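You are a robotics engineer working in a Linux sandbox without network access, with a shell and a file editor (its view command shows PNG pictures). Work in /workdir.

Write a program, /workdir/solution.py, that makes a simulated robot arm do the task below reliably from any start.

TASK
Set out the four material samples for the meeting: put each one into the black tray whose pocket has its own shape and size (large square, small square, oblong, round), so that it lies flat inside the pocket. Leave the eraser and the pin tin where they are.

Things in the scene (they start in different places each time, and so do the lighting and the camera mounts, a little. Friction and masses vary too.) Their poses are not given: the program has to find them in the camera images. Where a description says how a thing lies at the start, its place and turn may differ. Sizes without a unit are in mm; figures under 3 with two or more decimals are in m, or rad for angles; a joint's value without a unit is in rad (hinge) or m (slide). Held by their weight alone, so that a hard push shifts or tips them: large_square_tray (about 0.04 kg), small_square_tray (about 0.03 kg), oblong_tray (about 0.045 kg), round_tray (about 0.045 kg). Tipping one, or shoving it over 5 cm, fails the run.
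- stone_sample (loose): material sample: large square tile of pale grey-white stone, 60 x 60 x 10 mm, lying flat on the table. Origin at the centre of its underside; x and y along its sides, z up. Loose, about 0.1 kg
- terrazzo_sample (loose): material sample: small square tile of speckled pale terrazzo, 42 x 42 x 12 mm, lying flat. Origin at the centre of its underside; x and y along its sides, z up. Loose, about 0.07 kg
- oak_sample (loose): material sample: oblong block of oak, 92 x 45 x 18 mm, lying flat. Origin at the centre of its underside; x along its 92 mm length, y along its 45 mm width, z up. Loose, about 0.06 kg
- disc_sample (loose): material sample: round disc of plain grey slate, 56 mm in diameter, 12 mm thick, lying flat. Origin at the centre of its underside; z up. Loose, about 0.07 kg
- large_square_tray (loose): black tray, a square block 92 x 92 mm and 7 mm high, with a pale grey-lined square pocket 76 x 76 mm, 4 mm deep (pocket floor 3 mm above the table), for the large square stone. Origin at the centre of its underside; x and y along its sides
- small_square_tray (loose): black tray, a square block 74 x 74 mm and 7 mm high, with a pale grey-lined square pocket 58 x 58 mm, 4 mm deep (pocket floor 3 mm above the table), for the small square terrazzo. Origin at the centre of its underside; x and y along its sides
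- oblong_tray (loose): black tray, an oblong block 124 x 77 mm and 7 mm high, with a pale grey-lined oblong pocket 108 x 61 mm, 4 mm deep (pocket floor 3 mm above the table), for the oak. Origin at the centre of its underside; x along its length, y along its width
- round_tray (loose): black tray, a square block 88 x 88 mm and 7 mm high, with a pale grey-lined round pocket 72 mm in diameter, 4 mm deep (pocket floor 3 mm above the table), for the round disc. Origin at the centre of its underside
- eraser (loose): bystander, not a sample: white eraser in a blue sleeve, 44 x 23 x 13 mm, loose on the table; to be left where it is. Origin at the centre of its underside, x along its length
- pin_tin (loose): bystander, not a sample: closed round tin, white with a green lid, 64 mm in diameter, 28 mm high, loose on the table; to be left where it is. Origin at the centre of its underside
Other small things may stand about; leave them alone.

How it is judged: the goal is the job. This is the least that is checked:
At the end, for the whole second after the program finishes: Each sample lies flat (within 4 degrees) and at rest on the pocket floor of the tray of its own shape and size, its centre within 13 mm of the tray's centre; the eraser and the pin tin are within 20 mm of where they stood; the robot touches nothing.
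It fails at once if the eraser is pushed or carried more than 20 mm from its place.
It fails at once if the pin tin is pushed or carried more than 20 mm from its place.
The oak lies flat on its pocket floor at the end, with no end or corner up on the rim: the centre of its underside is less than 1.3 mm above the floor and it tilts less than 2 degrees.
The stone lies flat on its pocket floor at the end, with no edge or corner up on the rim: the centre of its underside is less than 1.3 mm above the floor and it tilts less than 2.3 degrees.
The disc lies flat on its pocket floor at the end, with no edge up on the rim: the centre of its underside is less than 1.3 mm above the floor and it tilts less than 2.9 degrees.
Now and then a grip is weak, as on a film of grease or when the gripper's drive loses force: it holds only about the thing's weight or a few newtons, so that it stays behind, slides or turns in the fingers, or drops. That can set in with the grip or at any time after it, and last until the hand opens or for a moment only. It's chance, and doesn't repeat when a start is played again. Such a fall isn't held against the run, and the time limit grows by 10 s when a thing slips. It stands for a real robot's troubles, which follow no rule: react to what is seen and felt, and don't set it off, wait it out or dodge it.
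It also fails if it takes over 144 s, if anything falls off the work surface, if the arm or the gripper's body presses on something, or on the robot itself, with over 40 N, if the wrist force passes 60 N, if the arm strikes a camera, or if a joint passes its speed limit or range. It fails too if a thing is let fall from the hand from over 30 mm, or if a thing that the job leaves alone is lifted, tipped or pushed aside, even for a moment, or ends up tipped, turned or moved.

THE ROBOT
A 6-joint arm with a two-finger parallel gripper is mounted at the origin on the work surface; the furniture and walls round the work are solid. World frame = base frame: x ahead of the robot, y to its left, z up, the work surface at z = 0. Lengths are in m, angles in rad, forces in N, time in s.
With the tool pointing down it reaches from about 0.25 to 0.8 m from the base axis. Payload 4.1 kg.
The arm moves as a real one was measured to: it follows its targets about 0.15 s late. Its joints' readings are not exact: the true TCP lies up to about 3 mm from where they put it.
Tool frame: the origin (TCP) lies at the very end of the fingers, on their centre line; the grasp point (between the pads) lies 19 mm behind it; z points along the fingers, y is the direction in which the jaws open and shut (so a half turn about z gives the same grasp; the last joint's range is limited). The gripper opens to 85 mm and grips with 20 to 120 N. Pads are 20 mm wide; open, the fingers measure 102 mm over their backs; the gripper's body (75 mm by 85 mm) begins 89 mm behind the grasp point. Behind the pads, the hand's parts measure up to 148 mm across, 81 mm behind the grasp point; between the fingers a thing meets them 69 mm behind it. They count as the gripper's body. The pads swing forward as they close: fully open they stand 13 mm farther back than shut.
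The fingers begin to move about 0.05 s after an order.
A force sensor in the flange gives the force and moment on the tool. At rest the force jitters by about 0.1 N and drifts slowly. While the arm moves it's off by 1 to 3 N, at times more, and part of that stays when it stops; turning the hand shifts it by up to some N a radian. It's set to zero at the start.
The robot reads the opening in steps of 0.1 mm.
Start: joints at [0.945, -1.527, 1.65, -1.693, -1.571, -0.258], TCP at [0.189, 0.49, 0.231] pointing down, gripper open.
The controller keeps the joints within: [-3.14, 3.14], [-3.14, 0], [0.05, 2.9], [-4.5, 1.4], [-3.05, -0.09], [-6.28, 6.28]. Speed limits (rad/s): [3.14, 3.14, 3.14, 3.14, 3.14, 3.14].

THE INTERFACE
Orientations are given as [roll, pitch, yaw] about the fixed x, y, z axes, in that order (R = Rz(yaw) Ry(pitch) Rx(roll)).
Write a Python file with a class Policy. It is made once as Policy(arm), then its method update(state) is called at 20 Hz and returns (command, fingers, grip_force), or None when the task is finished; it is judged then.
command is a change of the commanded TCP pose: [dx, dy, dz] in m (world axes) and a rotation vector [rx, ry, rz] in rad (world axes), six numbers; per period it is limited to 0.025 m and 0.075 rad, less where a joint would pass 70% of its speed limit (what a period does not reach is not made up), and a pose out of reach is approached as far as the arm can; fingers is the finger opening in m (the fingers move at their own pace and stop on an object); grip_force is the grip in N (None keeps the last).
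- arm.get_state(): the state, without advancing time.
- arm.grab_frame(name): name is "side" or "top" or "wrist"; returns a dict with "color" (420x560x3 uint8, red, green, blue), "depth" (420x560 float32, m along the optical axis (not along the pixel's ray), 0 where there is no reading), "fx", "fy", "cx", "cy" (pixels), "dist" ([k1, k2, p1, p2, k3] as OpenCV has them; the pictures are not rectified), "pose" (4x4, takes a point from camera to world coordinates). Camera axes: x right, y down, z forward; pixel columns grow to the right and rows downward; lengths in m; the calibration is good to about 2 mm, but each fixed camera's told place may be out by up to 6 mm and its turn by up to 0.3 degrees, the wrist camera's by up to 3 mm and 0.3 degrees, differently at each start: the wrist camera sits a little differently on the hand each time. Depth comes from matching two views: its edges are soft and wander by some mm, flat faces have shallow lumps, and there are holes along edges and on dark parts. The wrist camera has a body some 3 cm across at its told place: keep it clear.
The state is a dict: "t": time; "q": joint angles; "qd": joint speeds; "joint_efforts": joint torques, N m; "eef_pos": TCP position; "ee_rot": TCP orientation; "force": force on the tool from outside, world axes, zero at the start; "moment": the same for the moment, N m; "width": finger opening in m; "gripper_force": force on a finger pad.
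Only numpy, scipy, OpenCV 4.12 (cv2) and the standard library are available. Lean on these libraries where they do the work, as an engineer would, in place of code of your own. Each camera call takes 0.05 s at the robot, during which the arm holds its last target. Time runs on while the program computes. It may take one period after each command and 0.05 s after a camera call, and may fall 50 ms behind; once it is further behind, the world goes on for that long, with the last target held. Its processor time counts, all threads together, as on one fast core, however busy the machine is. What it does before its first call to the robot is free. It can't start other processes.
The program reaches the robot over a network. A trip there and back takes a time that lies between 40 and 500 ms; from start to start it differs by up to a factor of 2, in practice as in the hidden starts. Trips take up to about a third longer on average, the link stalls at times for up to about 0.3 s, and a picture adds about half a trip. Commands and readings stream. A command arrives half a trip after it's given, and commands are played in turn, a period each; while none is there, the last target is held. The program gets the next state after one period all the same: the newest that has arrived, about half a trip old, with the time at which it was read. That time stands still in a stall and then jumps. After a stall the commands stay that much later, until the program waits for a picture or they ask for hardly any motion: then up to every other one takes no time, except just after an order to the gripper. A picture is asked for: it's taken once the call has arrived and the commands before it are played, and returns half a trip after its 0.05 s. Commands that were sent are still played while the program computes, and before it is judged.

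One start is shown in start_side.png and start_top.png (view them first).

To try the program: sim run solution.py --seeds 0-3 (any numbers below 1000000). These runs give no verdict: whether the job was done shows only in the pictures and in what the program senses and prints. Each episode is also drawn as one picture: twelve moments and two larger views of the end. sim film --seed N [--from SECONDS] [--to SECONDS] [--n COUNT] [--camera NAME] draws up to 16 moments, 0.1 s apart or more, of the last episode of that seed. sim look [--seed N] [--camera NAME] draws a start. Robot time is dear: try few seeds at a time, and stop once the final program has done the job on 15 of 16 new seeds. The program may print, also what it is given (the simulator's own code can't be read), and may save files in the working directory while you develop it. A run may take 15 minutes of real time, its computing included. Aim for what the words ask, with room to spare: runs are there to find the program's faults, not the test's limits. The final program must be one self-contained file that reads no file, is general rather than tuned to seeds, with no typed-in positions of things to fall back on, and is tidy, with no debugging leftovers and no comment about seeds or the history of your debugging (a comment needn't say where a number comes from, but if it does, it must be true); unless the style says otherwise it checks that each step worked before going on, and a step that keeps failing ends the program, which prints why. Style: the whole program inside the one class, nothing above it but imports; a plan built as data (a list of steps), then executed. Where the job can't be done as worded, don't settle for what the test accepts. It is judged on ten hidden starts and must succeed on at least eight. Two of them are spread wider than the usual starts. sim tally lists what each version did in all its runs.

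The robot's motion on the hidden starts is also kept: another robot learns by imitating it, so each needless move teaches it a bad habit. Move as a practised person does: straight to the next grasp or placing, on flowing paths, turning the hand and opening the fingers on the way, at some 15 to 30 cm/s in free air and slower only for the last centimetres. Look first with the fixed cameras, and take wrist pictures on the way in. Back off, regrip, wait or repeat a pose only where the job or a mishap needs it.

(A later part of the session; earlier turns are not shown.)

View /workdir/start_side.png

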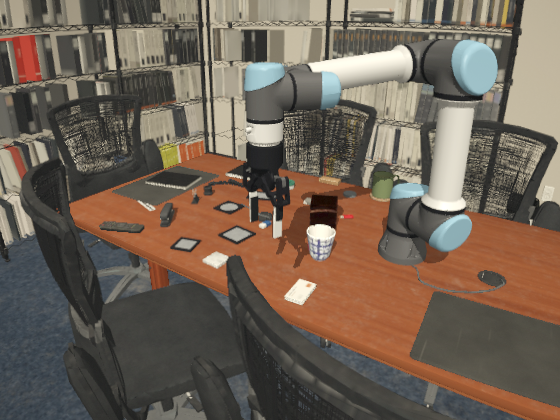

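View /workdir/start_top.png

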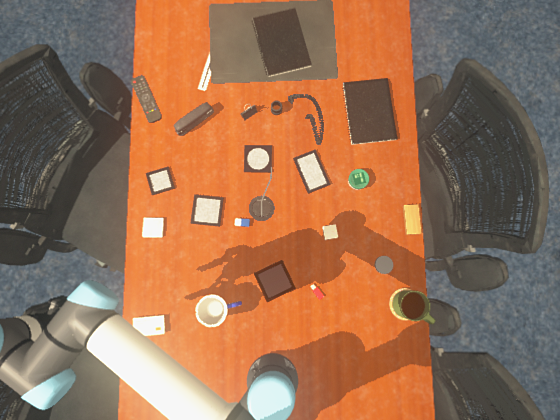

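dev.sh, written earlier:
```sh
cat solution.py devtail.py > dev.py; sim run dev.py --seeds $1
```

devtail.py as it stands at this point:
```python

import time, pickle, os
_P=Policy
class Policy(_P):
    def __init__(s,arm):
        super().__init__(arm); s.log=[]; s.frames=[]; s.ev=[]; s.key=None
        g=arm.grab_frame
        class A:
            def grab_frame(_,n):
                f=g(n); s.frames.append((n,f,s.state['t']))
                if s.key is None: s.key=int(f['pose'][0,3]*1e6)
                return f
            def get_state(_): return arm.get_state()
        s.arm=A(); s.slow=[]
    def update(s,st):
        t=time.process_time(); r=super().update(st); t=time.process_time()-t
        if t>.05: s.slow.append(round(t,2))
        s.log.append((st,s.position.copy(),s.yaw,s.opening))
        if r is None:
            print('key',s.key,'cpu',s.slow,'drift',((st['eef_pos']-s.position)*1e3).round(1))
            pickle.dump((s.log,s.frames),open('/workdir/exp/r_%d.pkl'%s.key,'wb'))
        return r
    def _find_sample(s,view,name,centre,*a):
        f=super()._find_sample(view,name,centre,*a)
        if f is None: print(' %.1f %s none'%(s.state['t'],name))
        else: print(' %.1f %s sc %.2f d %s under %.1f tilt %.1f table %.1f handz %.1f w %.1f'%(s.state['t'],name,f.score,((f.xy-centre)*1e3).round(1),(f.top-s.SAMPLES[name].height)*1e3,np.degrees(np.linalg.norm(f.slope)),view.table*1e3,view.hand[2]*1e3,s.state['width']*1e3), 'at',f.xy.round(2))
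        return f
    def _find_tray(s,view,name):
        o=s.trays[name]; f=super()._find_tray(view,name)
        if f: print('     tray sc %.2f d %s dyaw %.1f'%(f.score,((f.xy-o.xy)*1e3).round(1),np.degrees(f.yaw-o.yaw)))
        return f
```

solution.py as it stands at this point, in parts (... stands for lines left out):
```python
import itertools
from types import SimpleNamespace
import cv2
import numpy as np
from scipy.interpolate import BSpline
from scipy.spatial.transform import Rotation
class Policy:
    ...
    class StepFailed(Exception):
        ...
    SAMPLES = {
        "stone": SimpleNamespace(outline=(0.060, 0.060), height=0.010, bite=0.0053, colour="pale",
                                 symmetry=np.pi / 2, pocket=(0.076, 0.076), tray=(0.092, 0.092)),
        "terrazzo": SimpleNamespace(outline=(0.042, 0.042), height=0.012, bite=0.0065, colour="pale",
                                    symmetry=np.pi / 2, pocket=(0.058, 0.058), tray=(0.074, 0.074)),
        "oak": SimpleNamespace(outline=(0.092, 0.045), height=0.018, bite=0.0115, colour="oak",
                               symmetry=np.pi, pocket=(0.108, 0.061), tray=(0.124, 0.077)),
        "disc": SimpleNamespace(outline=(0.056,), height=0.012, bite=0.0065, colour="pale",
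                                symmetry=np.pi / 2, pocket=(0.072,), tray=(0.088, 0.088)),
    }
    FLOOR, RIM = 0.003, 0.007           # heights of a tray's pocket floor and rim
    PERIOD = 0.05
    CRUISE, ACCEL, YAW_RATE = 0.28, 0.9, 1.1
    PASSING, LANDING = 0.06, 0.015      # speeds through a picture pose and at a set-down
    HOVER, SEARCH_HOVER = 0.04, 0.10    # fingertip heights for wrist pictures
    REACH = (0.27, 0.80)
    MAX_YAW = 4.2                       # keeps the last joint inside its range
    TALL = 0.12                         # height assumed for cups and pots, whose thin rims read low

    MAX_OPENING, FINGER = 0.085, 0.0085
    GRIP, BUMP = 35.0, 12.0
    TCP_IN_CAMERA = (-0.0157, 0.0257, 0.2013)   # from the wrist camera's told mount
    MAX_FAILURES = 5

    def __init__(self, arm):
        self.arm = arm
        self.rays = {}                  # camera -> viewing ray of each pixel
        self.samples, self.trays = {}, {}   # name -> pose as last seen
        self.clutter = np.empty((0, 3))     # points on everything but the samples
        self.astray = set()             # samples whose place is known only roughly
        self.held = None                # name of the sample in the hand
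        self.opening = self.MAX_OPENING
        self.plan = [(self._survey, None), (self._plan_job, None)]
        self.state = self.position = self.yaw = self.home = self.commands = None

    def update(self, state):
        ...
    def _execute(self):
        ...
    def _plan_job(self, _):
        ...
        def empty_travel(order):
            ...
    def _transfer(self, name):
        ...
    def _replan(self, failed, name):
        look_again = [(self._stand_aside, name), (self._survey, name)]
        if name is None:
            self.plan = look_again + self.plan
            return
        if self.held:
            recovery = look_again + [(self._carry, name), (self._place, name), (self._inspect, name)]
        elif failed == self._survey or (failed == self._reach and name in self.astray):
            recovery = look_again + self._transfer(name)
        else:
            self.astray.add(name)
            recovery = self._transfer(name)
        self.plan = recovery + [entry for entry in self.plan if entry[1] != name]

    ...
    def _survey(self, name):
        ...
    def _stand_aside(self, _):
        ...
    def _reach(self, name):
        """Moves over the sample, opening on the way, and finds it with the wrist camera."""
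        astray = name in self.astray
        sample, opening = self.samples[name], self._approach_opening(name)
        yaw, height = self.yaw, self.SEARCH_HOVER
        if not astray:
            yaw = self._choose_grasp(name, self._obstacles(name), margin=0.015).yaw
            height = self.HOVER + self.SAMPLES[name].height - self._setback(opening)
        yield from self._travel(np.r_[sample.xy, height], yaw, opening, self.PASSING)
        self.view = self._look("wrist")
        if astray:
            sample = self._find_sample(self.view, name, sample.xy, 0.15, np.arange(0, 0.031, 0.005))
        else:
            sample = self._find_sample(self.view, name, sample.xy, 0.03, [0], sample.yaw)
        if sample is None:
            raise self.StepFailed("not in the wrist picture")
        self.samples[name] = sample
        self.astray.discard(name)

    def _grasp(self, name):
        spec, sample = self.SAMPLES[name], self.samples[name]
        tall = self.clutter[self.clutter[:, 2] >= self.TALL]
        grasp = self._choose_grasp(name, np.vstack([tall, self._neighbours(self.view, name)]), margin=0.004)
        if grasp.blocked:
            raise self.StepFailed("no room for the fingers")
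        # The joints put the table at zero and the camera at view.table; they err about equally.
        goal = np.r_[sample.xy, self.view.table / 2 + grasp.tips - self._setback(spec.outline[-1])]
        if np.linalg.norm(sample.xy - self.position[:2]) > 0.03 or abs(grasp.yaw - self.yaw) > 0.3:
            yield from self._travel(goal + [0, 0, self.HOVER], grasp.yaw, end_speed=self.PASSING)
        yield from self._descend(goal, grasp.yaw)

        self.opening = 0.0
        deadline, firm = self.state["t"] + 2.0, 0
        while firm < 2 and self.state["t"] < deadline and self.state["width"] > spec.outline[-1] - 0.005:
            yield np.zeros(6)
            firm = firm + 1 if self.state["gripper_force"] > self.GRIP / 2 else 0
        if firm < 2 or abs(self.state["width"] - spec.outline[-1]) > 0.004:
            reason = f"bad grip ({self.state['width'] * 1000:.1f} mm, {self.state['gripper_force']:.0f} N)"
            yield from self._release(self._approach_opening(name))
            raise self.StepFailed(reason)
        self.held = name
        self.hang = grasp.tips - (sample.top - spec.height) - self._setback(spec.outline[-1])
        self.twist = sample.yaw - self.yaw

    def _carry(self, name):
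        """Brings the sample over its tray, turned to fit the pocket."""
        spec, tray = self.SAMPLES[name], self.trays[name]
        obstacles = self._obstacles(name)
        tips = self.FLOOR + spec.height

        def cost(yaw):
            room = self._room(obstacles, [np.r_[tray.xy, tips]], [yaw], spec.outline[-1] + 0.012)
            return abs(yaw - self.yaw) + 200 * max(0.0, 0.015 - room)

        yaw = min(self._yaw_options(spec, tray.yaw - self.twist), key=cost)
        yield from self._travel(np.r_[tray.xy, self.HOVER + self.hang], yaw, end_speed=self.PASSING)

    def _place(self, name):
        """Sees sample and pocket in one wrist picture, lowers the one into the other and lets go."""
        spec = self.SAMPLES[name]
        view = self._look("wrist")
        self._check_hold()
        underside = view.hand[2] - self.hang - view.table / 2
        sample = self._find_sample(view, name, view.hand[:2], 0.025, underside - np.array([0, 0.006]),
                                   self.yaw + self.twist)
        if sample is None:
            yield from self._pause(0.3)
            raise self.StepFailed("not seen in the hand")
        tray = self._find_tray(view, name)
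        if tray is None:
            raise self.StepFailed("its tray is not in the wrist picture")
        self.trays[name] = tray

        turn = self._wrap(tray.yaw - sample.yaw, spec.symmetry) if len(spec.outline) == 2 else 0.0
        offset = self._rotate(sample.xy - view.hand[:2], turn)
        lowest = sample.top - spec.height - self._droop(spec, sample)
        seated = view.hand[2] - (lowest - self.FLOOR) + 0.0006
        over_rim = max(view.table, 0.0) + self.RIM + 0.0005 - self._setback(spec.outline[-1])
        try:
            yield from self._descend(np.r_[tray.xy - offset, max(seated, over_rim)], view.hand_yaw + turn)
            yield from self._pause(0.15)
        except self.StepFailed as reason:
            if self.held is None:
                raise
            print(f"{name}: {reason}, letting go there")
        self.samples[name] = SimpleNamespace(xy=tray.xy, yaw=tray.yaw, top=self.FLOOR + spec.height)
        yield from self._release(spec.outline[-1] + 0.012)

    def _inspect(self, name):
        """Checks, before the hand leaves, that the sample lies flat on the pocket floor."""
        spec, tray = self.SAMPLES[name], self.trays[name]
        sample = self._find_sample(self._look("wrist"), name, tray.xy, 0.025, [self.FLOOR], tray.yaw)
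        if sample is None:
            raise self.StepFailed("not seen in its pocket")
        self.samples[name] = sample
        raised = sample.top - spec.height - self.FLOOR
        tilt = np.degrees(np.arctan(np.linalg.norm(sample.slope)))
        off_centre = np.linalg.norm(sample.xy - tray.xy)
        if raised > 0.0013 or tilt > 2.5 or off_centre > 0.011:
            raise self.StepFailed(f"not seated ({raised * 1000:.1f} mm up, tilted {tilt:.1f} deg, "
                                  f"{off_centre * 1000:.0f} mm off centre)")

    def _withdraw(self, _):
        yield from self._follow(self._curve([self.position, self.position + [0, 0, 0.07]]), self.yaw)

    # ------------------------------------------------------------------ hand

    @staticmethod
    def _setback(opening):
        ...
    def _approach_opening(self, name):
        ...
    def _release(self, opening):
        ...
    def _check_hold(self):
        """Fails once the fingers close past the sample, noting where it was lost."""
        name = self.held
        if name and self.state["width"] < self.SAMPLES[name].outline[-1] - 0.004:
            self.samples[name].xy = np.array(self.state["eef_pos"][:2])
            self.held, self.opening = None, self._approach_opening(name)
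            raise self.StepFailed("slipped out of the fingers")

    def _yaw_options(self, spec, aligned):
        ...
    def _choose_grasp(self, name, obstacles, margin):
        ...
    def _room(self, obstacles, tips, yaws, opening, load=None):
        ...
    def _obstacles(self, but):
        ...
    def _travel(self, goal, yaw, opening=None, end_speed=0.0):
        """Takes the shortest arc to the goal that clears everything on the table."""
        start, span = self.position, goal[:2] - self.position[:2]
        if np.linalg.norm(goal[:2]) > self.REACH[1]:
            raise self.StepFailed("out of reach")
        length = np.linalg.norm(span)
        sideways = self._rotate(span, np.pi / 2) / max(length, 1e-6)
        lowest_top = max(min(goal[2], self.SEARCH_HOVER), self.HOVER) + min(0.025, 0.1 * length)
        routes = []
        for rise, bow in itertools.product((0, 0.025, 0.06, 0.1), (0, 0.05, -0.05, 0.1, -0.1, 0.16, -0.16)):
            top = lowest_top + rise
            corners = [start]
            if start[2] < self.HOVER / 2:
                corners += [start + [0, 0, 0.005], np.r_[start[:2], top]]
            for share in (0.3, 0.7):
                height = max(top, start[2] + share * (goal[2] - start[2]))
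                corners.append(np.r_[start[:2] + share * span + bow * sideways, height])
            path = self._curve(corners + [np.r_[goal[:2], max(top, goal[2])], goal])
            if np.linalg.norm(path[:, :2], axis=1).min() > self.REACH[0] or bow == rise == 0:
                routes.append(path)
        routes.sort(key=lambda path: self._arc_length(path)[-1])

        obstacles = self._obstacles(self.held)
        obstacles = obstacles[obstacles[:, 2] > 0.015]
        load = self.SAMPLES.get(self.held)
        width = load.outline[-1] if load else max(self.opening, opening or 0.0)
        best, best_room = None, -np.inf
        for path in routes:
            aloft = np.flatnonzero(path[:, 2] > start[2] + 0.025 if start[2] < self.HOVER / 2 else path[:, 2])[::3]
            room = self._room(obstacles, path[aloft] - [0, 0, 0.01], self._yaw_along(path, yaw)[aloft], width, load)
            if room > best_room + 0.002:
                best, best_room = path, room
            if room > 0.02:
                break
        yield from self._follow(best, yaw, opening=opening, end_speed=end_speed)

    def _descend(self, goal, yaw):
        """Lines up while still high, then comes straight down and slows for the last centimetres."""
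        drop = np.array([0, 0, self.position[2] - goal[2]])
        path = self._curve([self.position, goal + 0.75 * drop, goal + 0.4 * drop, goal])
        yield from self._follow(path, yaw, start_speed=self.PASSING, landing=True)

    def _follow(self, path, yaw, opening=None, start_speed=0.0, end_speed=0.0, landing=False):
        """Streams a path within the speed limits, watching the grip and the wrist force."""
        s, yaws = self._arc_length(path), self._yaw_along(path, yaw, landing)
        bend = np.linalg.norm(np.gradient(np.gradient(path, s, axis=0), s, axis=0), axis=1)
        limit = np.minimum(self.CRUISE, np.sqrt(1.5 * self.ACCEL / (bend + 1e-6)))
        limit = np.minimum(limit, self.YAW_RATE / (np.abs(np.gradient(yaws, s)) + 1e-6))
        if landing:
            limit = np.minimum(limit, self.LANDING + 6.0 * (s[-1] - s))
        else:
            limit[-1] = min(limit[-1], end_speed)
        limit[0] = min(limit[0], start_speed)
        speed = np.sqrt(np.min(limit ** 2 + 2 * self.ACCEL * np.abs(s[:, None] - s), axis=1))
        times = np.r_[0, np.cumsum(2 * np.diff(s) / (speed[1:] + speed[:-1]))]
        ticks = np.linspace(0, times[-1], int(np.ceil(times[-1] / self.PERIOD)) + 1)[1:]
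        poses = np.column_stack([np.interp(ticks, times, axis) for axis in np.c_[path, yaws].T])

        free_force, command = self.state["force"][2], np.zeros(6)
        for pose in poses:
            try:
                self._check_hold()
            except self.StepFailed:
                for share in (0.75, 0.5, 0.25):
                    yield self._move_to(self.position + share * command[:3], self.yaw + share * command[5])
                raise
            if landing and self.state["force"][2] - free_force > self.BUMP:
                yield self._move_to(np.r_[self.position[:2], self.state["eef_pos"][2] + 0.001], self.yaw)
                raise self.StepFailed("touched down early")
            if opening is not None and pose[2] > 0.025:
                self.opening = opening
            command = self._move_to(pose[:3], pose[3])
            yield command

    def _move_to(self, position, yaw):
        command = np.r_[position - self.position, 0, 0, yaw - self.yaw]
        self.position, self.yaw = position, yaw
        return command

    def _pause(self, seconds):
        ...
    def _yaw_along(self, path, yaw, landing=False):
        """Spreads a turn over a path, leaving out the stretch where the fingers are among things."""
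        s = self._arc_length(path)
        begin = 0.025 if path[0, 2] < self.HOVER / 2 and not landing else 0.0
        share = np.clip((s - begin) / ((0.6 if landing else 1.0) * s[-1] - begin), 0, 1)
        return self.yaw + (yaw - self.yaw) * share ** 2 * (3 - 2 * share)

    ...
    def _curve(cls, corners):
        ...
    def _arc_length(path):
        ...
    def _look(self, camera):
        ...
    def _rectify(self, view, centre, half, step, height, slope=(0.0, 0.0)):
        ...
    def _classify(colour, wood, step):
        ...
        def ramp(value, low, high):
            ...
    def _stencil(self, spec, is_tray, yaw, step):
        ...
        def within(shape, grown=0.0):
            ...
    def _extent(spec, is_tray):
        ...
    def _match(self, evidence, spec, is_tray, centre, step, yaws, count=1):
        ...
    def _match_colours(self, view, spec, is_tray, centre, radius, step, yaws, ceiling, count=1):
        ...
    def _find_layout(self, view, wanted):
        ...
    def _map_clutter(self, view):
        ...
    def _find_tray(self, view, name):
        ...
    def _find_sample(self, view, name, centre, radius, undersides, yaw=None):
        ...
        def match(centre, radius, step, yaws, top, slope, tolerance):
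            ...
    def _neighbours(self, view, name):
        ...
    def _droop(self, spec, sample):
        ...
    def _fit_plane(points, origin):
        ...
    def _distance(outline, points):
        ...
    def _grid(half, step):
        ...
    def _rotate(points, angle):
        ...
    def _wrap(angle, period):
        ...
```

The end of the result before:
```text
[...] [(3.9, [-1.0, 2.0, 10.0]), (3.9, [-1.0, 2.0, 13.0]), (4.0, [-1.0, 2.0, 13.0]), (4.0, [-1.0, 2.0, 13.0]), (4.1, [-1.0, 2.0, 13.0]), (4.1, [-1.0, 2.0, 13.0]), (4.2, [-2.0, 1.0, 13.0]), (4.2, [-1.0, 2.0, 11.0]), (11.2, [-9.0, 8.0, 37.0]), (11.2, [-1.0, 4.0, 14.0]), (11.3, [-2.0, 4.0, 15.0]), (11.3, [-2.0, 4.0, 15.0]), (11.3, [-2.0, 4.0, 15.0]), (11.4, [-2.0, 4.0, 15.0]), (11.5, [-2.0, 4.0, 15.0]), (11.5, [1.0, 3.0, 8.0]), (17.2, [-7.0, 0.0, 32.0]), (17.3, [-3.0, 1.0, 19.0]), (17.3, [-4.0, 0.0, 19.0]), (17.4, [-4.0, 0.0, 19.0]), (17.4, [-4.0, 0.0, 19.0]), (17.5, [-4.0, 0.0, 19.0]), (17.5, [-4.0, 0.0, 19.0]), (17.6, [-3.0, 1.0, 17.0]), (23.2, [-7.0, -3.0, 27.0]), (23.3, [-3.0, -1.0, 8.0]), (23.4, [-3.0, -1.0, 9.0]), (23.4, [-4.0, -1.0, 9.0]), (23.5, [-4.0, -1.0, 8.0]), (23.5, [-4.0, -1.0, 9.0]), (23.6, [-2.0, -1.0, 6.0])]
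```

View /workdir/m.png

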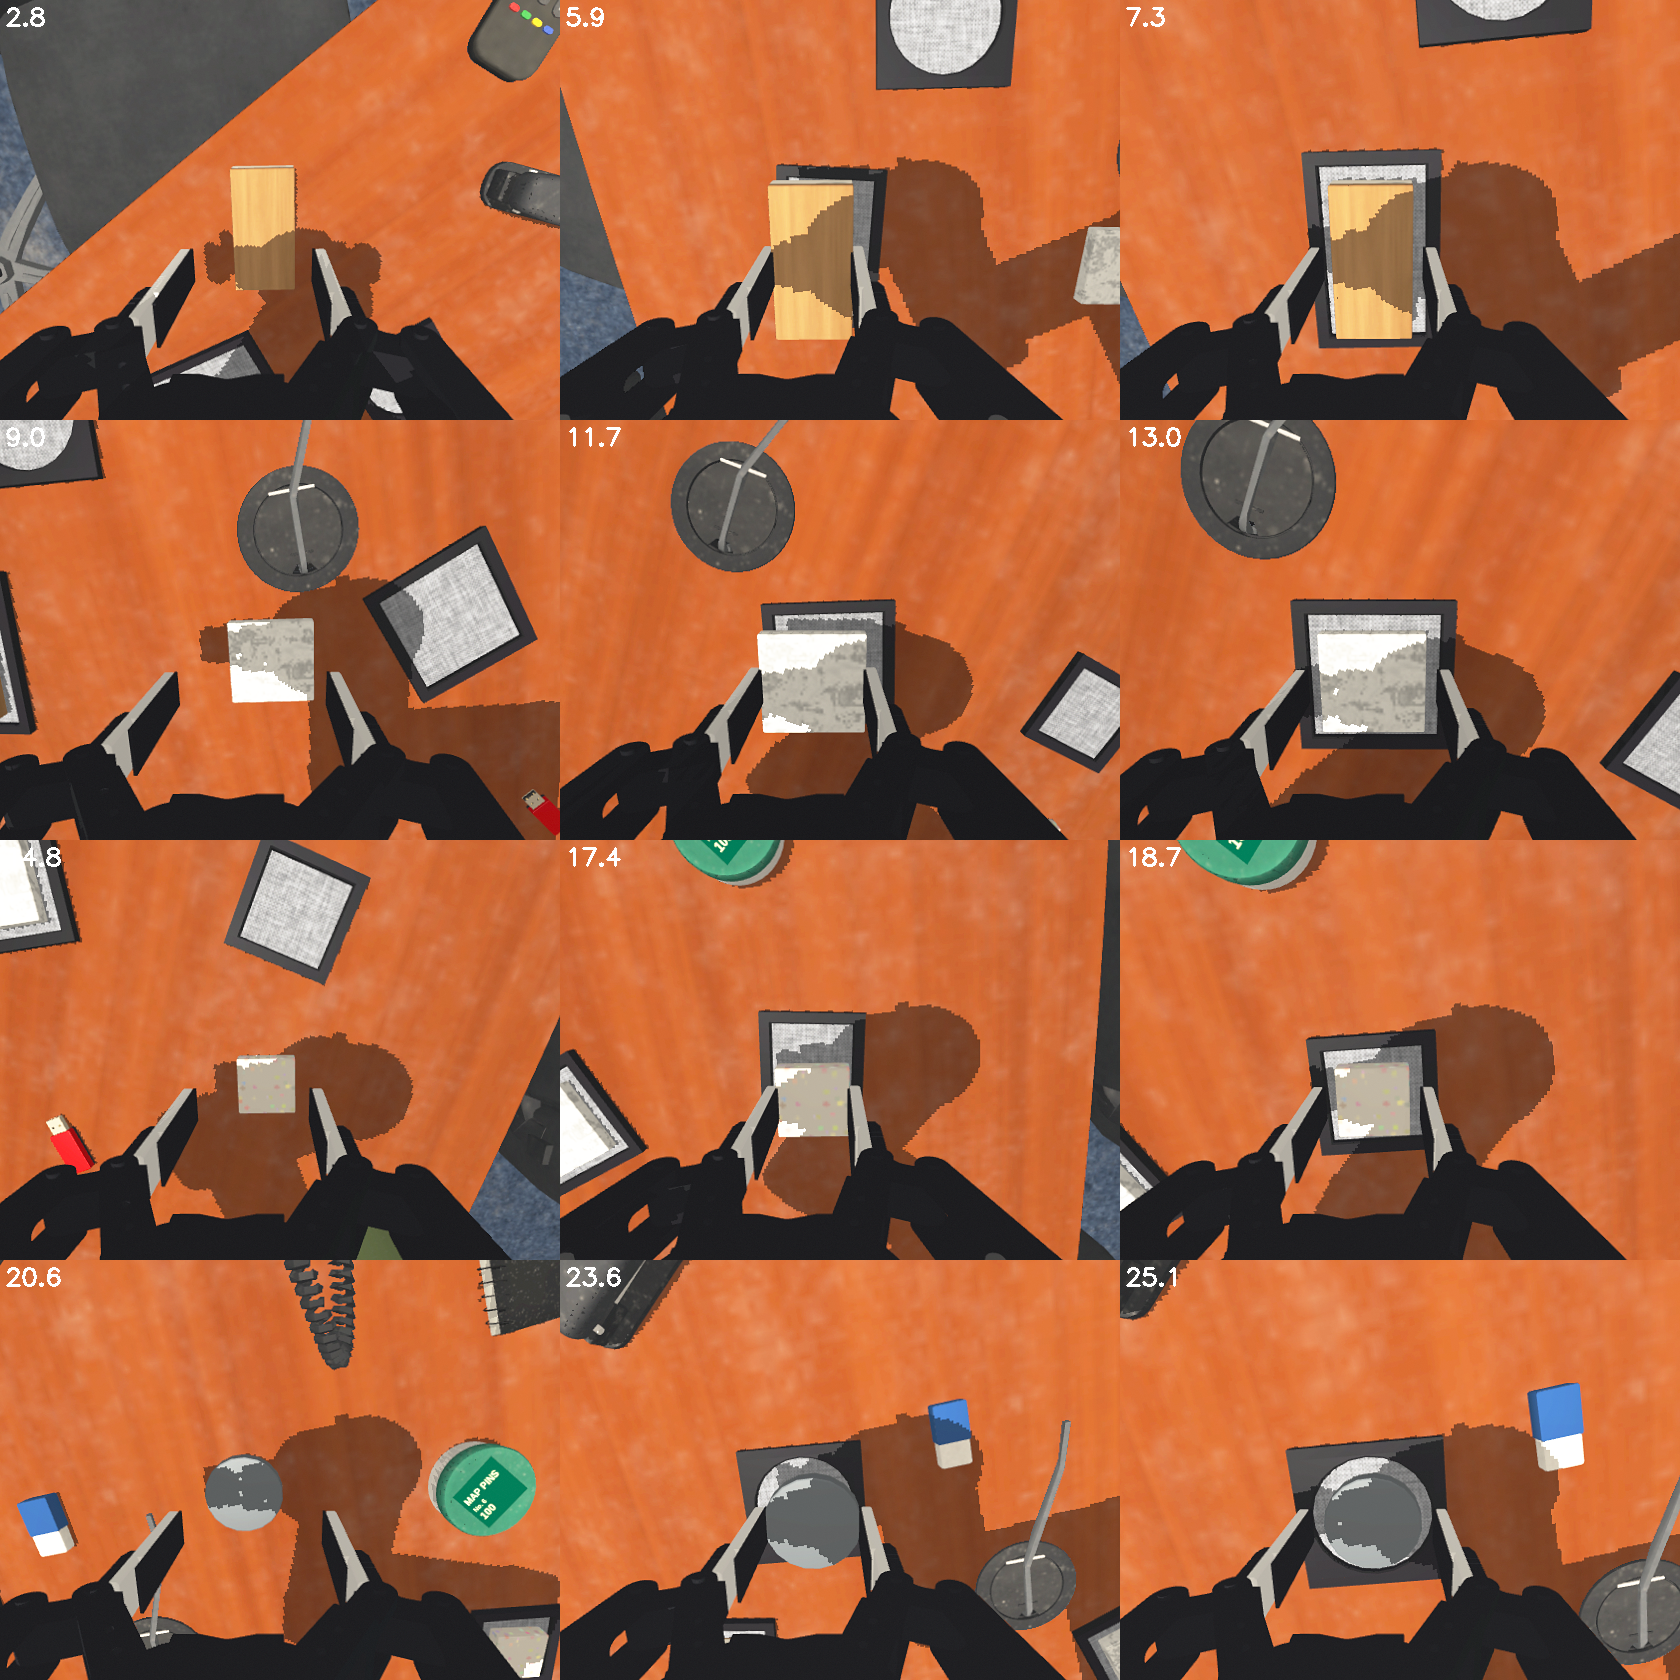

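```bash
cd /workdir; python3 - <<'E'
s=open('solution.py').read()
def rep(a,b):
    global s
    assert s.count(a)==1,(a,s.count(a)); s=s.replace(a,b)
rep("GRIP, BUMP = 35.0, 12.0","GRIP, BUMP = 25.0, 12.0\n    GIVE = 0.007                        # a held sample reads up to this much narrower than it is")
rep('> spec.outline[-1] - 0.005:','> spec.outline[-1] - self.GIVE:')
rep('''if firm < 2 or abs(self.state["width"] - spec.outline[-1]) > 0.004:''','''if firm < 2 or not -self.GIVE < self.state["width"] - spec.outline[-1] < 0.002:''')
rep('''.outline[-1] - 0.004:''','''.outline[-1] - self.GIVE:''')
rep("        self.twist = sample.yaw - self.yaw\n","")
rep("tray.yaw - self.twist","tray.yaw")
rep('''underside - np.array([0, 0.006]),
                                   self.yaw + self.twist)''','''underside - np.array([0, 0.006]), self.yaw)''')
rep("        turn = self._wrap(tray.yaw - sample.yaw, spec.symmetry) if","        # The pads have squared a cornered sample to the hand.\n        turn = self._wrap(tray.yaw - view.hand_yaw, spec.symmetry) if")
a=s.index('        self.samples[name] = sample\n        raised');b=s.index('    def _withdraw')
s=s[:a]+'''        self.samples[name] = sample
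        fault = self._seating_fault(name)
        if fault:
            raise self.StepFailed(fault)

    def _seating_fault(self, name):
        """What is wrong with how a sample was last seen to lie, or None if it is flat in its pocket."""
        sample = self.samples[name]
        raised = sample.top - self.SAMPLES[name].height - self.FLOOR
        tilt = np.degrees(np.arctan(np.linalg.norm(sample.slope)))
        off_centre = np.linalg.norm(sample.xy - self.trays[name].xy)
        if abs(raised) < 0.001 and tilt < 1.5 and off_centre < 0.02:
            return None
        return f"not seated ({raised * 1000:.1f} mm up, tilted {tilt:.1f} deg, {off_centre * 1000:.0f} mm off centre)"

'''+s[b:]
rep('''        self.astray.discard(name)
''','''        self.astray.discard(name)
        if self._seating_fault(name) is None:       # it slipped, but into its pocket
            self.plan = self._without(name)
''')
rep('''recovery + [entry for entry in self.plan if entry[1] != name]
''','''recovery + self._without(name)

    def _without(self, name):
        return [entry for entry in self.plan if entry[1] != name]
''')
rep('''        routes = []
''','''        lowered = self._is_lowered()
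        if lowered:
            lowest_top = max(lowest_top, start[2] + self.HOVER)
        routes = []
''')
rep("            if start[2] < self.HOVER / 2:\n","            if lowered:\n")
rep("            aloft = np.flatnonzero(path[:, 2] > start[2] + 0.025 if start[2] < self.HOVER / 2 else path[:, 2])[::3]\n",
    "            aloft = np.flatnonzero(path[:, 2] > self.landed_at + self.CLEAR)[::3]\n")
rep('''        yield from self._follow(path, yaw, start_speed''','''        self.landed_at = goal[2]
        yield from self._follow(path, yaw, start_speed''')
rep("pose[2] > 0.025:","not self._is_lowered():")
rep('''        begin = 0.025 if path[0, 2] < self.HOVER / 2 and not landing else 0.0
''','''        begin = self.CLEAR if self._is_lowered() and not landing else 0.0
''')
rep('''    def _move_to(''','''    def _is_lowered(self):
        return self.position[2] < self.landed_at + self.CLEAR

    def _move_to(''')
rep('''    REACH = (''','''    CLEAR = 0.02                        # rise that takes the fingers past a sample's top
    REACH = (''')
rep('''        self.opening = self.MAX_OPENING
''','''        self.hang = 0.0                 # how far its underside is below the TCP
        self.landed_at = 0.0            # TCP height of the last grasp or set-down
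        self.view = None                # wrist picture of the sample about to be grasped
        self.opening = self.MAX_OPENING
''')
rep('''        s, yaws = self._arc_length(path), self._yaw_along(path, yaw, landing)
''','''        s = self._arc_length(path)
        if s[-1] < 0.001:
            return
        yaws = self._yaw_along(path, yaw, landing)
''')
open('solution.py','w').write(s)
s=open('devtail.py').read()
rep("            pickle.dump","            print('maxFz',max(round(x[0]['force'][2]) for x in s.log))\n            pickle.dump")
open('devtail.py','w').write(s)
E
sh dev.sh 2-9
```

```text
seed 2: ran (29.62 s, 0.89 s of it while the program computed)
  peaks (forces smoothed over 0.04 s; joint_speed as a share of its limit): {'wrist_N': 19.75, 'joint_speed': 0.3}
  printed:
     3.3 stone sc 0.95 d [-4. -2.] under -0.1 tilt 0.3 table 0.6 handz 53.6 w 82.0 at [0.43 0.06]
     6.7 stone sc 0.79 d [ 0. -2.] under 52.4 tilt 0.1 table 0.8 handz 53.4 w 57.8 at [ 0.35 -0.34]
         tray sc 0.30 d [-6. -2.] dyaw -1.0
     8.0 stone sc 0.91 d [0. 1.] under 2.9 tilt 0.1 table 0.7 handz 4.7 w 72.0 at [ 0.34 -0.35]
     9.8 oak sc 0.91 d [-5. -2.] under -0.0 tilt 0.0 table 1.2 handz 64.5 w 66.9 at [ 0.56 -0.34]
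     12.7 oak sc 0.76 d [ 0. -3.] under 52.9 tilt 0.1 table 1.1 handz 58.4 w 43.2 at [ 0.63 -0.09]
         tray sc 0.34 d [-6.  0.] dyaw 0.0
     14.1 oak sc 0.90 d [1. 2.] under 2.9 tilt 0.1 table 1.1 handz 9.3 w 57.0 at [ 0.63 -0.07]
     16.0 terrazzo sc 0.93 d [-6. -2.] under -0.1 tilt 0.4 table 1.2 handz 60.1 w 64.1 at [0.64 0.18]
     19.3 terrazzo sc 0.73 d [-1. -1.] under 52.4 tilt 0.5 table 1.0 handz 57.2 w 40.0 at [ 0.57 -0.18]
         tray sc 0.41 d [-7.  0.] dyaw -1.0
     20.6 terrazzo sc 0.89 d [0. 1.] under 3.0 tilt 0.2 table 1.0 handz 8.7 w 54.0 at [ 0.56 -0.19]
     21.9 disc sc 0.91 d [-5. -2.] under -0.1 tilt 0.1 table 1.3 handz 51.6 w 77.9 at [ 0.66 -0.27]
     26.3 disc sc 0.79 d [-1. -2.] under 51.4 tilt 0.3 table 0.7 handz 53.7 w 53.3 at [0.35 0.32]
         tray sc 0.39 d [-8.  0.] dyaw 0.0
     27.5 disc sc 0.90 d [-1.  1.] under 2.9 tilt 0.2 table 0.7 handz 6.2 w 68.0 at [0.34 0.33]
    All four samples are seated in their trays.
    key 297212 cpu [0.49, 0.06, 0.08, 0.09, 0.05, 0.08, 0.06] drift [  0.1   0.  -39.4]
    maxFz 27
seed 3: ran (28.84 s, 0.85 s of it while the program computed)
  peaks (forces smoothed over 0.04 s; joint_speed as a share of its limit): {'wrist_N': 15.37, 'joint_speed': 0.4}
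  printed:
     2.3 disc sc 0.92 d [2. 5.] under -0.1 tilt 0.2 table 2.3 handz 58.5 w 77.9 at [0.29 0.32]
    4.0 s, disc: slipped out of the fingers
     5.0 disc sc 0.92 d [0. 0.] under 0.0 tilt 0.2 table 2.4 handz 103.7 w 77.9 at [0.29 0.31]
     8.0 disc sc 0.76 d [2. 0.] under 50.5 tilt 0.2 table 2.7 handz 54.5 w 52.9 at [0.48 0.37]
         tray sc 0.34 d [0. 5.] dyaw 1.0
     9.2 disc sc 0.91 d [-1.  0.] under 3.0 tilt 0.1 table 2.8 handz 7.7 w 68.0 at [0.49 0.37]
     11.1 terrazzo sc 0.87 d [1. 7.] under 0.0 tilt 0.2 table 2.5 handz 59.8 w 64.1 at [0.55 0.1 ]
     13.6 terrazzo sc 0.69 d [ 2. -1.] under 47.3 tilt 0.4 table 2.9 handz 53.5 w 40.0 at [0.64 0.17]
         tray sc 0.39 d [-1.  5.] dyaw 0.0
     14.8 terrazzo sc 0.84 d [-1.  1.] under 3.0 tilt 0.2 table 3.0 handz 9.9 w 54.0 at [0.65 0.19]
     16.9 stone sc 0.95 d [1. 7.] under -0.1 tilt 0.2 table 3.1 handz 52.8 w 82.0 at [ 0.71 -0.06]
     19.4 stone sc 0.80 d [1. 1.] under 49.4 tilt 0.3 table 2.6 handz 51.0 w 57.8 at [ 0.57 -0.07]
         tray sc 0.36 d [1. 7.] dyaw 1.0
     20.7 stone sc 0.93 d [0. 0.] under 2.9 tilt 0.1 table 2.6 handz 5.4 w 72.0 at [ 0.56 -0.06]
     22.8 oak sc 0.55 d [0. 7.] under -0.0 tilt 0.2 table 3.0 handz 65.0 w 66.9 at [ 0.59 -0.4 ]
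     25.5 oak sc 0.63 d [0. 2.] under 50.0 tilt 0.3 table 2.6 handz 55.9 w 43.1 at [ 0.47 -0.29]
         tray sc 0.39 d [0. 6.] dyaw 0.0
     26.8 oak sc 0.57 d [ 0. -1.] under 2.9 tilt 0.2 table 2.6 handz 9.8 w 57.0 at [ 0.46 -0.28]
    All four samples are seated in their trays.
    key 312462 cpu [0.49, 0.06, 0.07, 0.1, 0.08, 0.09] drift [  0.  -0. -39.]
    maxFz 15
seed 4: ran (32.23 s, 0.92 s of it while the program computed)
  peaks (forces smoothed over 0.04 s; joint_speed as a share of its limit): {'wrist_N': 11.64, 'joint_speed': 0.59}
  printed:
     2.5 oak sc 0.90 d [5. 1.] under 0.1 tilt 0.4 table -3.2 handz 67.8 w 66.9 at [0.33 0.31]
     6.5 oak sc 0.68 d [-1.  0.] under 54.5 tilt 0.6 table -3.1 handz 57.5 w 43.4 at [ 0.38 -0.18]
         tray sc 0.35 d [ 7. -2.] dyaw 0.0
     7.8 oak sc 0.81 d [0. 0.] under 3.1 tilt 0.1 table -2.7 handz 7.1 w 57.0 at [ 0.39 -0.2 ]
     10.6 stone sc 0.96 d [7. 1.] under 0.0 tilt 0.1 table -2.8 handz 58.5 w 82.0 at [ 0.57 -0.15]
     13.7 stone sc 0.80 d [1. 0.] under 55.2 tilt 0.2 table -3.0 handz 53.6 w 58.0 at [0.49 0.14]
         tray sc 0.44 d [5. 1.] dyaw 2.0
     15.0 stone sc 0.93 d [-1.  0.] under 3.0 tilt 0.1 table -2.5 handz 2.6 w 72.0 at [0.49 0.15]
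     16.5 terrazzo sc 0.82 d [7. 3.] under 0.0 tilt 0.4 table -2.7 handz 56.4 w 64.1 at [0.62 0.07]
     19.5 terrazzo sc 0.69 d [ 0. -1.] under 55.3 tilt 0.2 table -2.9 handz 57.7 w 40.1 at [0.47 0.27]
         tray sc 0.50 d [5. 1.] dyaw 0.0
     20.8 terrazzo sc 0.84 d [0. 0.] under 3.1 tilt 0.2 table -2.5 handz 6.2 w 54.0 at [0.47 0.28]
     22.3 disc sc 0.92 d [6. 4.] under -0.0 tilt 0.0 table -2.6 handz 54.7 w 77.9 at [0.64 0.17]
    24.0 s, disc: slipped out of the fingers
     24.9 disc sc 0.90 d [ 0. -1.] under 0.0 tilt 0.3 table -2.9 handz 104.3 w 77.9 at [0.64 0.17]
     28.9 disc sc 0.78 d [1. 1.] under 54.3 tilt 0.1 table -2.8 handz 54.5 w 53.4 at [ 0.5  -0.28]
         tray sc 0.34 d [ 9. -3.] dyaw 0.0
     30.1 disc sc 0.91 d [-1.  0.] under 3.0 tilt 0.1 table -2.4 handz 3.9 w 68.0 at [ 0.5  -0.29]
    All four samples are seated in their trays.
    key 313130 cpu [0.51, 0.07, 0.09, 0.11, 0.08, 0.07, 0.06] drift [ -0.1   0.1 -43.8]
    maxFz 21
seed 5: ran (15.45 s, 1.77 s of it while the program computed)
  peaks (forces smoothed over 0.04 s; joint_speed as a share of its limit): {'wrist_N': 1.71, 'joint_speed': 0.19}
  printed:
     2.6 oak none
    2.6 s, oak: not in the wrist picture
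     3.4 oak none
    3.4 s, oak: not in the wrist picture
     6.6 oak none
    6.6 s, oak: not in the wrist picture
     10.0 oak none
    10.0 s, oak: not in the wrist picture
     13.1 oak none
    13.1 s, oak: not in the wrist picture
    Giving up after 5 failures: not in the wrist picture
    key 287549 cpu [0.49, 0.07, 0.26, 0.08, 0.25, 0.08, 0.26, 0.08, 0.26] drift [  0.1   0.  -39.3]
    maxFz 2
seed 6: ran (33.76 s, 1.07 s of it while the program computed)
  peaks (forces smoothed over 0.04 s; joint_speed as a share of its limit): {'wrist_N': 14.5, 'joint_speed': 0.49}
  printed:
     3.1 stone sc 0.95 d [2. 2.] under -0.0 tilt 0.2 table 2.2 handz 54.4 w 82.0 at [0.47 0.21]
     6.0 stone sc 0.79 d [ 0. -2.] under 50.7 tilt 0.2 table 2.7 handz 52.7 w 57.8 at [0.6  0.37]
         tray sc 0.48 d [1. 2.] dyaw 0.0
     7.2 stone sc 0.91 d [0. 0.] under 3.0 tilt 0.1 table 3.1 handz 5.8 w 72.0 at [0.6  0.38]
     9.7 terrazzo sc 0.88 d [2. 3.] under -0.1 tilt 0.3 table 2.3 handz 59.5 w 64.1 at [ 0.54 -0.04]
     12.8 terrazzo sc 0.73 d [2. 0.] under 51.4 tilt 0.3 table 2.7 handz 57.3 w 40.0 at [ 0.64 -0.26]
         tray sc 0.42 d [0. 2.] dyaw 1.0
     14.0 terrazzo sc 0.84 d [-1.  1.] under 3.1 tilt 0.1 table 3.0 handz 9.6 w 54.0 at [ 0.64 -0.26]
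     16.0 disc sc 0.91 d [0. 3.] under 0.1 tilt 0.3 table 2.5 handz 55.7 w 77.9 at [ 0.44 -0.41]
     20.1 disc sc 0.77 d [0. 0.] under 50.4 tilt 0.2 table 2.7 handz 54.2 w 53.1 at [0.67 0.09]
         tray sc 0.57 d [1. 3.] dyaw 0.0
     21.4 disc sc 0.89 d [ 2. -1.] under 3.0 tilt 0.1 table 3.0 handz 7.5 w 68.0 at [0.68 0.1 ]
     23.1 oak sc 0.92 d [3. 2.] under 0.0 tilt 0.2 table 2.6 handz 63.2 w 66.9 at [ 0.65 -0.07]
    24.9 s, oak: slipped out of the fingers
     26.0 oak sc 0.91 d [ 1. -1.] under -0.0 tilt 0.2 table 2.4 handz 106.8 w 66.9 at [ 0.65 -0.07]
     30.4 oak sc 0.77 d [ 1. -2.] under 51.7 tilt 0.4 table 2.4 handz 57.5 w 43.1 at [0.43 0.37]
         tray sc 0.32 d [-1.  1.] dyaw 0.0
     31.6 oak sc 0.91 d [0. 1.] under 3.0 tilt 0.0 table 2.7 handz 9.7 w 57.0 at [0.42 0.39]
    All four samples are seated in their trays.
    key 295329 cpu [0.54, 0.06, 0.08, 0.07, 0.06, 0.26, 0.1] drift [ -0.1  -0.1 -47.2]
    maxFz 27
seed 7: ran (28.29 s, 0.85 s of it while the program computed)
  peaks (forces smoothed over 0.04 s; joint_speed as a share of its limit): {'wrist_N': 13.36, 'joint_speed': 0.38}
  printed:
     2.7 disc sc 0.93 d [-1.  1.] under 0.0 tilt 0.6 table -0.3 handz 58.2 w 77.9 at [0.4  0.25]
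     5.3 disc sc 0.80 d [0. 0.] under 50.8 tilt 0.2 table 0.1 handz 52.9 w 53.2 at [0.55 0.23]
         tray sc 0.46 d [-2.  1.] dyaw 0.0
     6.5 disc sc 0.91 d [0. 0.] under 3.1 tilt 0.3 table 0.5 handz 5.9 w 68.0 at [0.56 0.23]
     8.2 oak sc 0.77 d [1. 2.] under 0.1 tilt 0.1 table 0.2 handz 62.3 w 66.9 at [0.56 0.38]
     12.3 oak sc 0.74 d [-1.  0.] under 52.7 tilt 0.5 table 0.3 handz 57.4 w 43.2 at [ 0.69 -0.13]
         tray sc 0.30 d [ 0. -1.] dyaw 1.0
     13.6 oak sc 0.89 d [0. 0.] under 3.1 tilt 0.1 table 0.8 handz 8.7 w 57.0 at [ 0.69 -0.14]
     15.7 stone sc 0.96 d [-1. -1.] under -0.0 tilt 0.3 table -0.0 handz 58.0 w 82.0 at [ 0.56 -0.1 ]
     18.8 stone sc 0.79 d [-1.  0.] under 53.6 tilt 0.3 table -0.2 handz 53.3 w 57.9 at [ 0.38 -0.36]
         tray sc 0.44 d [-3.  0.] dyaw 0.0
     20.1 stone sc 0.92 d [0. 0.] under 3.1 tilt 0.1 table 0.3 handz 3.6 w 72.0 at [ 0.38 -0.37]
     21.7 terrazzo sc 0.89 d [-1. -2.] under -0.0 tilt 0.1 table 0.2 handz 59.1 w 64.1 at [ 0.57 -0.32]
     25.0 terrazzo sc 0.71 d [1. 1.] under 53.5 tilt 0.3 table 0.1 handz 57.5 w 40.0 at [0.63 0.01]
         tray sc 0.48 d [-2.  0.] dyaw 1.0
     26.2 terrazzo sc 0.84 d [-1. -1.] under 3.1 tilt 0.4 table 0.5 handz 7.7 w 54.0 at [0.63 0.02]
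    All four samples are seated in their trays.
    key 312260 cpu [0.54, 0.06, 0.09, 0.09, 0.08, 0.05, 0.07] drift [ -0.   -0.  -40.9]
    maxFz 13
seed 8: ran (41.25 s, 1.12 s of it while the program computed)
  peaks (forces smoothed over 0.04 s; joint_speed as a share of its limit): {'wrist_N': 14.78, 'joint_speed': 0.19}
  printed:
     4.2 terrazzo sc 0.82 d [3. 3.] under -0.0 tilt 0.5 table 1.0 handz 59.9 w 64.1 at [ 0.71 -0.03]
     7.5 terrazzo sc 0.58 d [1. 1.] under 53.0 tilt 0.2 table 0.7 handz 57.3 w 40.0 at [ 0.5  -0.32]
         tray sc 0.35 d [2. 0.] dyaw 1.0
     8.8 terrazzo sc 0.74 d [-1.  0.] under 2.9 tilt 0.2 table 1.0 handz 8.0 w 54.0 at [ 0.49 -0.33]
     10.1 stone sc 0.96 d [2. 1.] under -0.0 tilt 0.1 table 0.5 handz 48.4 w 82.0 at [ 0.38 -0.33]
     13.0 stone sc 0.79 d [0. 1.] under 52.2 tilt 0.2 table 0.6 handz 52.8 w 57.9 at [ 0.52 -0.19]
         tray sc 0.49 d [3. 2.] dyaw 1.0
     14.3 stone sc 0.93 d [ 0. -1.] under 3.0 tilt 0.1 table 0.8 handz 4.4 w 72.0 at [ 0.53 -0.18]
     16.4 oak sc 0.76 d [3. 5.] under -0.0 tilt 0.1 table 0.9 handz 65.2 w 66.9 at [0.7  0.11]
     19.4 oak none
    19.7 s, oak: not seen in the hand
     24.4 oak none
    24.7 s, oak: not seen in the hand
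     29.3 oak none
    29.6 s, oak: not seen in the hand
     34.0 oak none
    34.4 s, oak: not seen in the hand
     38.9 oak none
    39.1 s, oak: not seen in the hand
    Giving up after 5 failures: not seen in the hand
    key 286421 cpu [0.53, 0.06, 0.07, 0.08, 0.05, 0.12, 0.12, 0.13, 0.13] drift [ -0.1  -0.  -41. ]
    maxFz 14
seed 9: ran (27.17 s, 0.82 s of it while the program computed)
  peaks (forces smoothed over 0.04 s; joint_speed as a share of its limit): {'wrist_N': 13.55, 'joint_speed': 0.45}
  printed:
     2.7 terrazzo sc 0.93 d [-6. -2.] under -0.1 tilt 0.1 table 1.8 handz 62.5 w 64.1 at [0.46 0.34]
     5.1 terrazzo sc 0.73 d [ 0. -3.] under 46.9 tilt 0.2 table 1.9 handz 52.5 w 40.0 at [0.55 0.37]
         tray sc 0.51 d [-7. -3.] dyaw 1.0
     6.5 terrazzo sc 0.90 d [0. 1.] under 2.9 tilt 0.1 table 2.1 handz 9.3 w 54.0 at [0.56 0.37]
     8.7 oak sc 0.92 d [-4. -2.] under -0.0 tilt 0.2 table 1.9 handz 64.9 w 66.9 at [0.63 0.  ]
     11.8 oak sc 0.76 d [-1. -3.] under 51.4 tilt 0.2 table 2.0 handz 57.4 w 43.1 at [0.64 0.19]
         tray sc 0.29 d [-7. -3.] dyaw 0.0
     13.2 oak sc 0.91 d [1. 1.] under 2.9 tilt 0.1 table 2.1 handz 9.9 w 57.0 at [0.64 0.2 ]
     14.7 disc sc 0.93 d [-6. -5.] under -0.1 tilt 0.3 table 1.7 handz 51.4 w 77.9 at [0.52 0.13]
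     18.0 disc sc 0.78 d [ 0. -2.] under 51.6 tilt 0.2 table 1.7 handz 54.8 w 53.1 at [ 0.49 -0.21]
         tray sc 0.49 d [-6. -4.] dyaw 0.0
     19.3 disc sc 0.90 d [-1.  0.] under 2.9 tilt 0.1 table 1.7 handz 7.0 w 68.0 at [ 0.48 -0.23]
     20.6 stone sc 0.95 d [-6. -4.] under -0.1 tilt 0.1 table 1.7 handz 48.6 w 82.0 at [ 0.54 -0.13]
     23.7 stone sc 0.79 d [ 1. -2.] under 52.2 tilt 0.2 table 1.8 handz 53.7 w 57.8 at [ 0.45 -0.39]
         tray sc 0.37 d [-3. -5.] dyaw 1.0
     25.1 stone sc 0.93 d [-1.  0.] under 3.0 tilt 0.0 table 1.9 handz 5.2 w 72.0 at [ 0.44 -0.4 ]
    All four samples are seated in their trays.
    key 285151 cpu [0.51, 0.06, 0.07, 0.09, 0.06, 0.06, 0.08] drift [ -0.    0.  -42.5]
    maxFz 21
seed 2 drawn, picture: /workdir/pics/film_26_2.png
seed 3 drawn, picture: /workdir/pics/film_26_3.png
seed 4 drawn, picture: /workdir/pics/film_26_4.png
seed 5 drawn, picture: /workdir/pics/film_26_5.png
seed 6 drawn, picture: /workdir/pics/film_26_6.png
seed 7 drawn, picture: /workdir/pics/film_26_7.png
seed 8 drawn, picture: /workdir/pics/film_26_8.png
seed 9 drawn, picture: /workdir/pics/film_26_9.png
8 run
```

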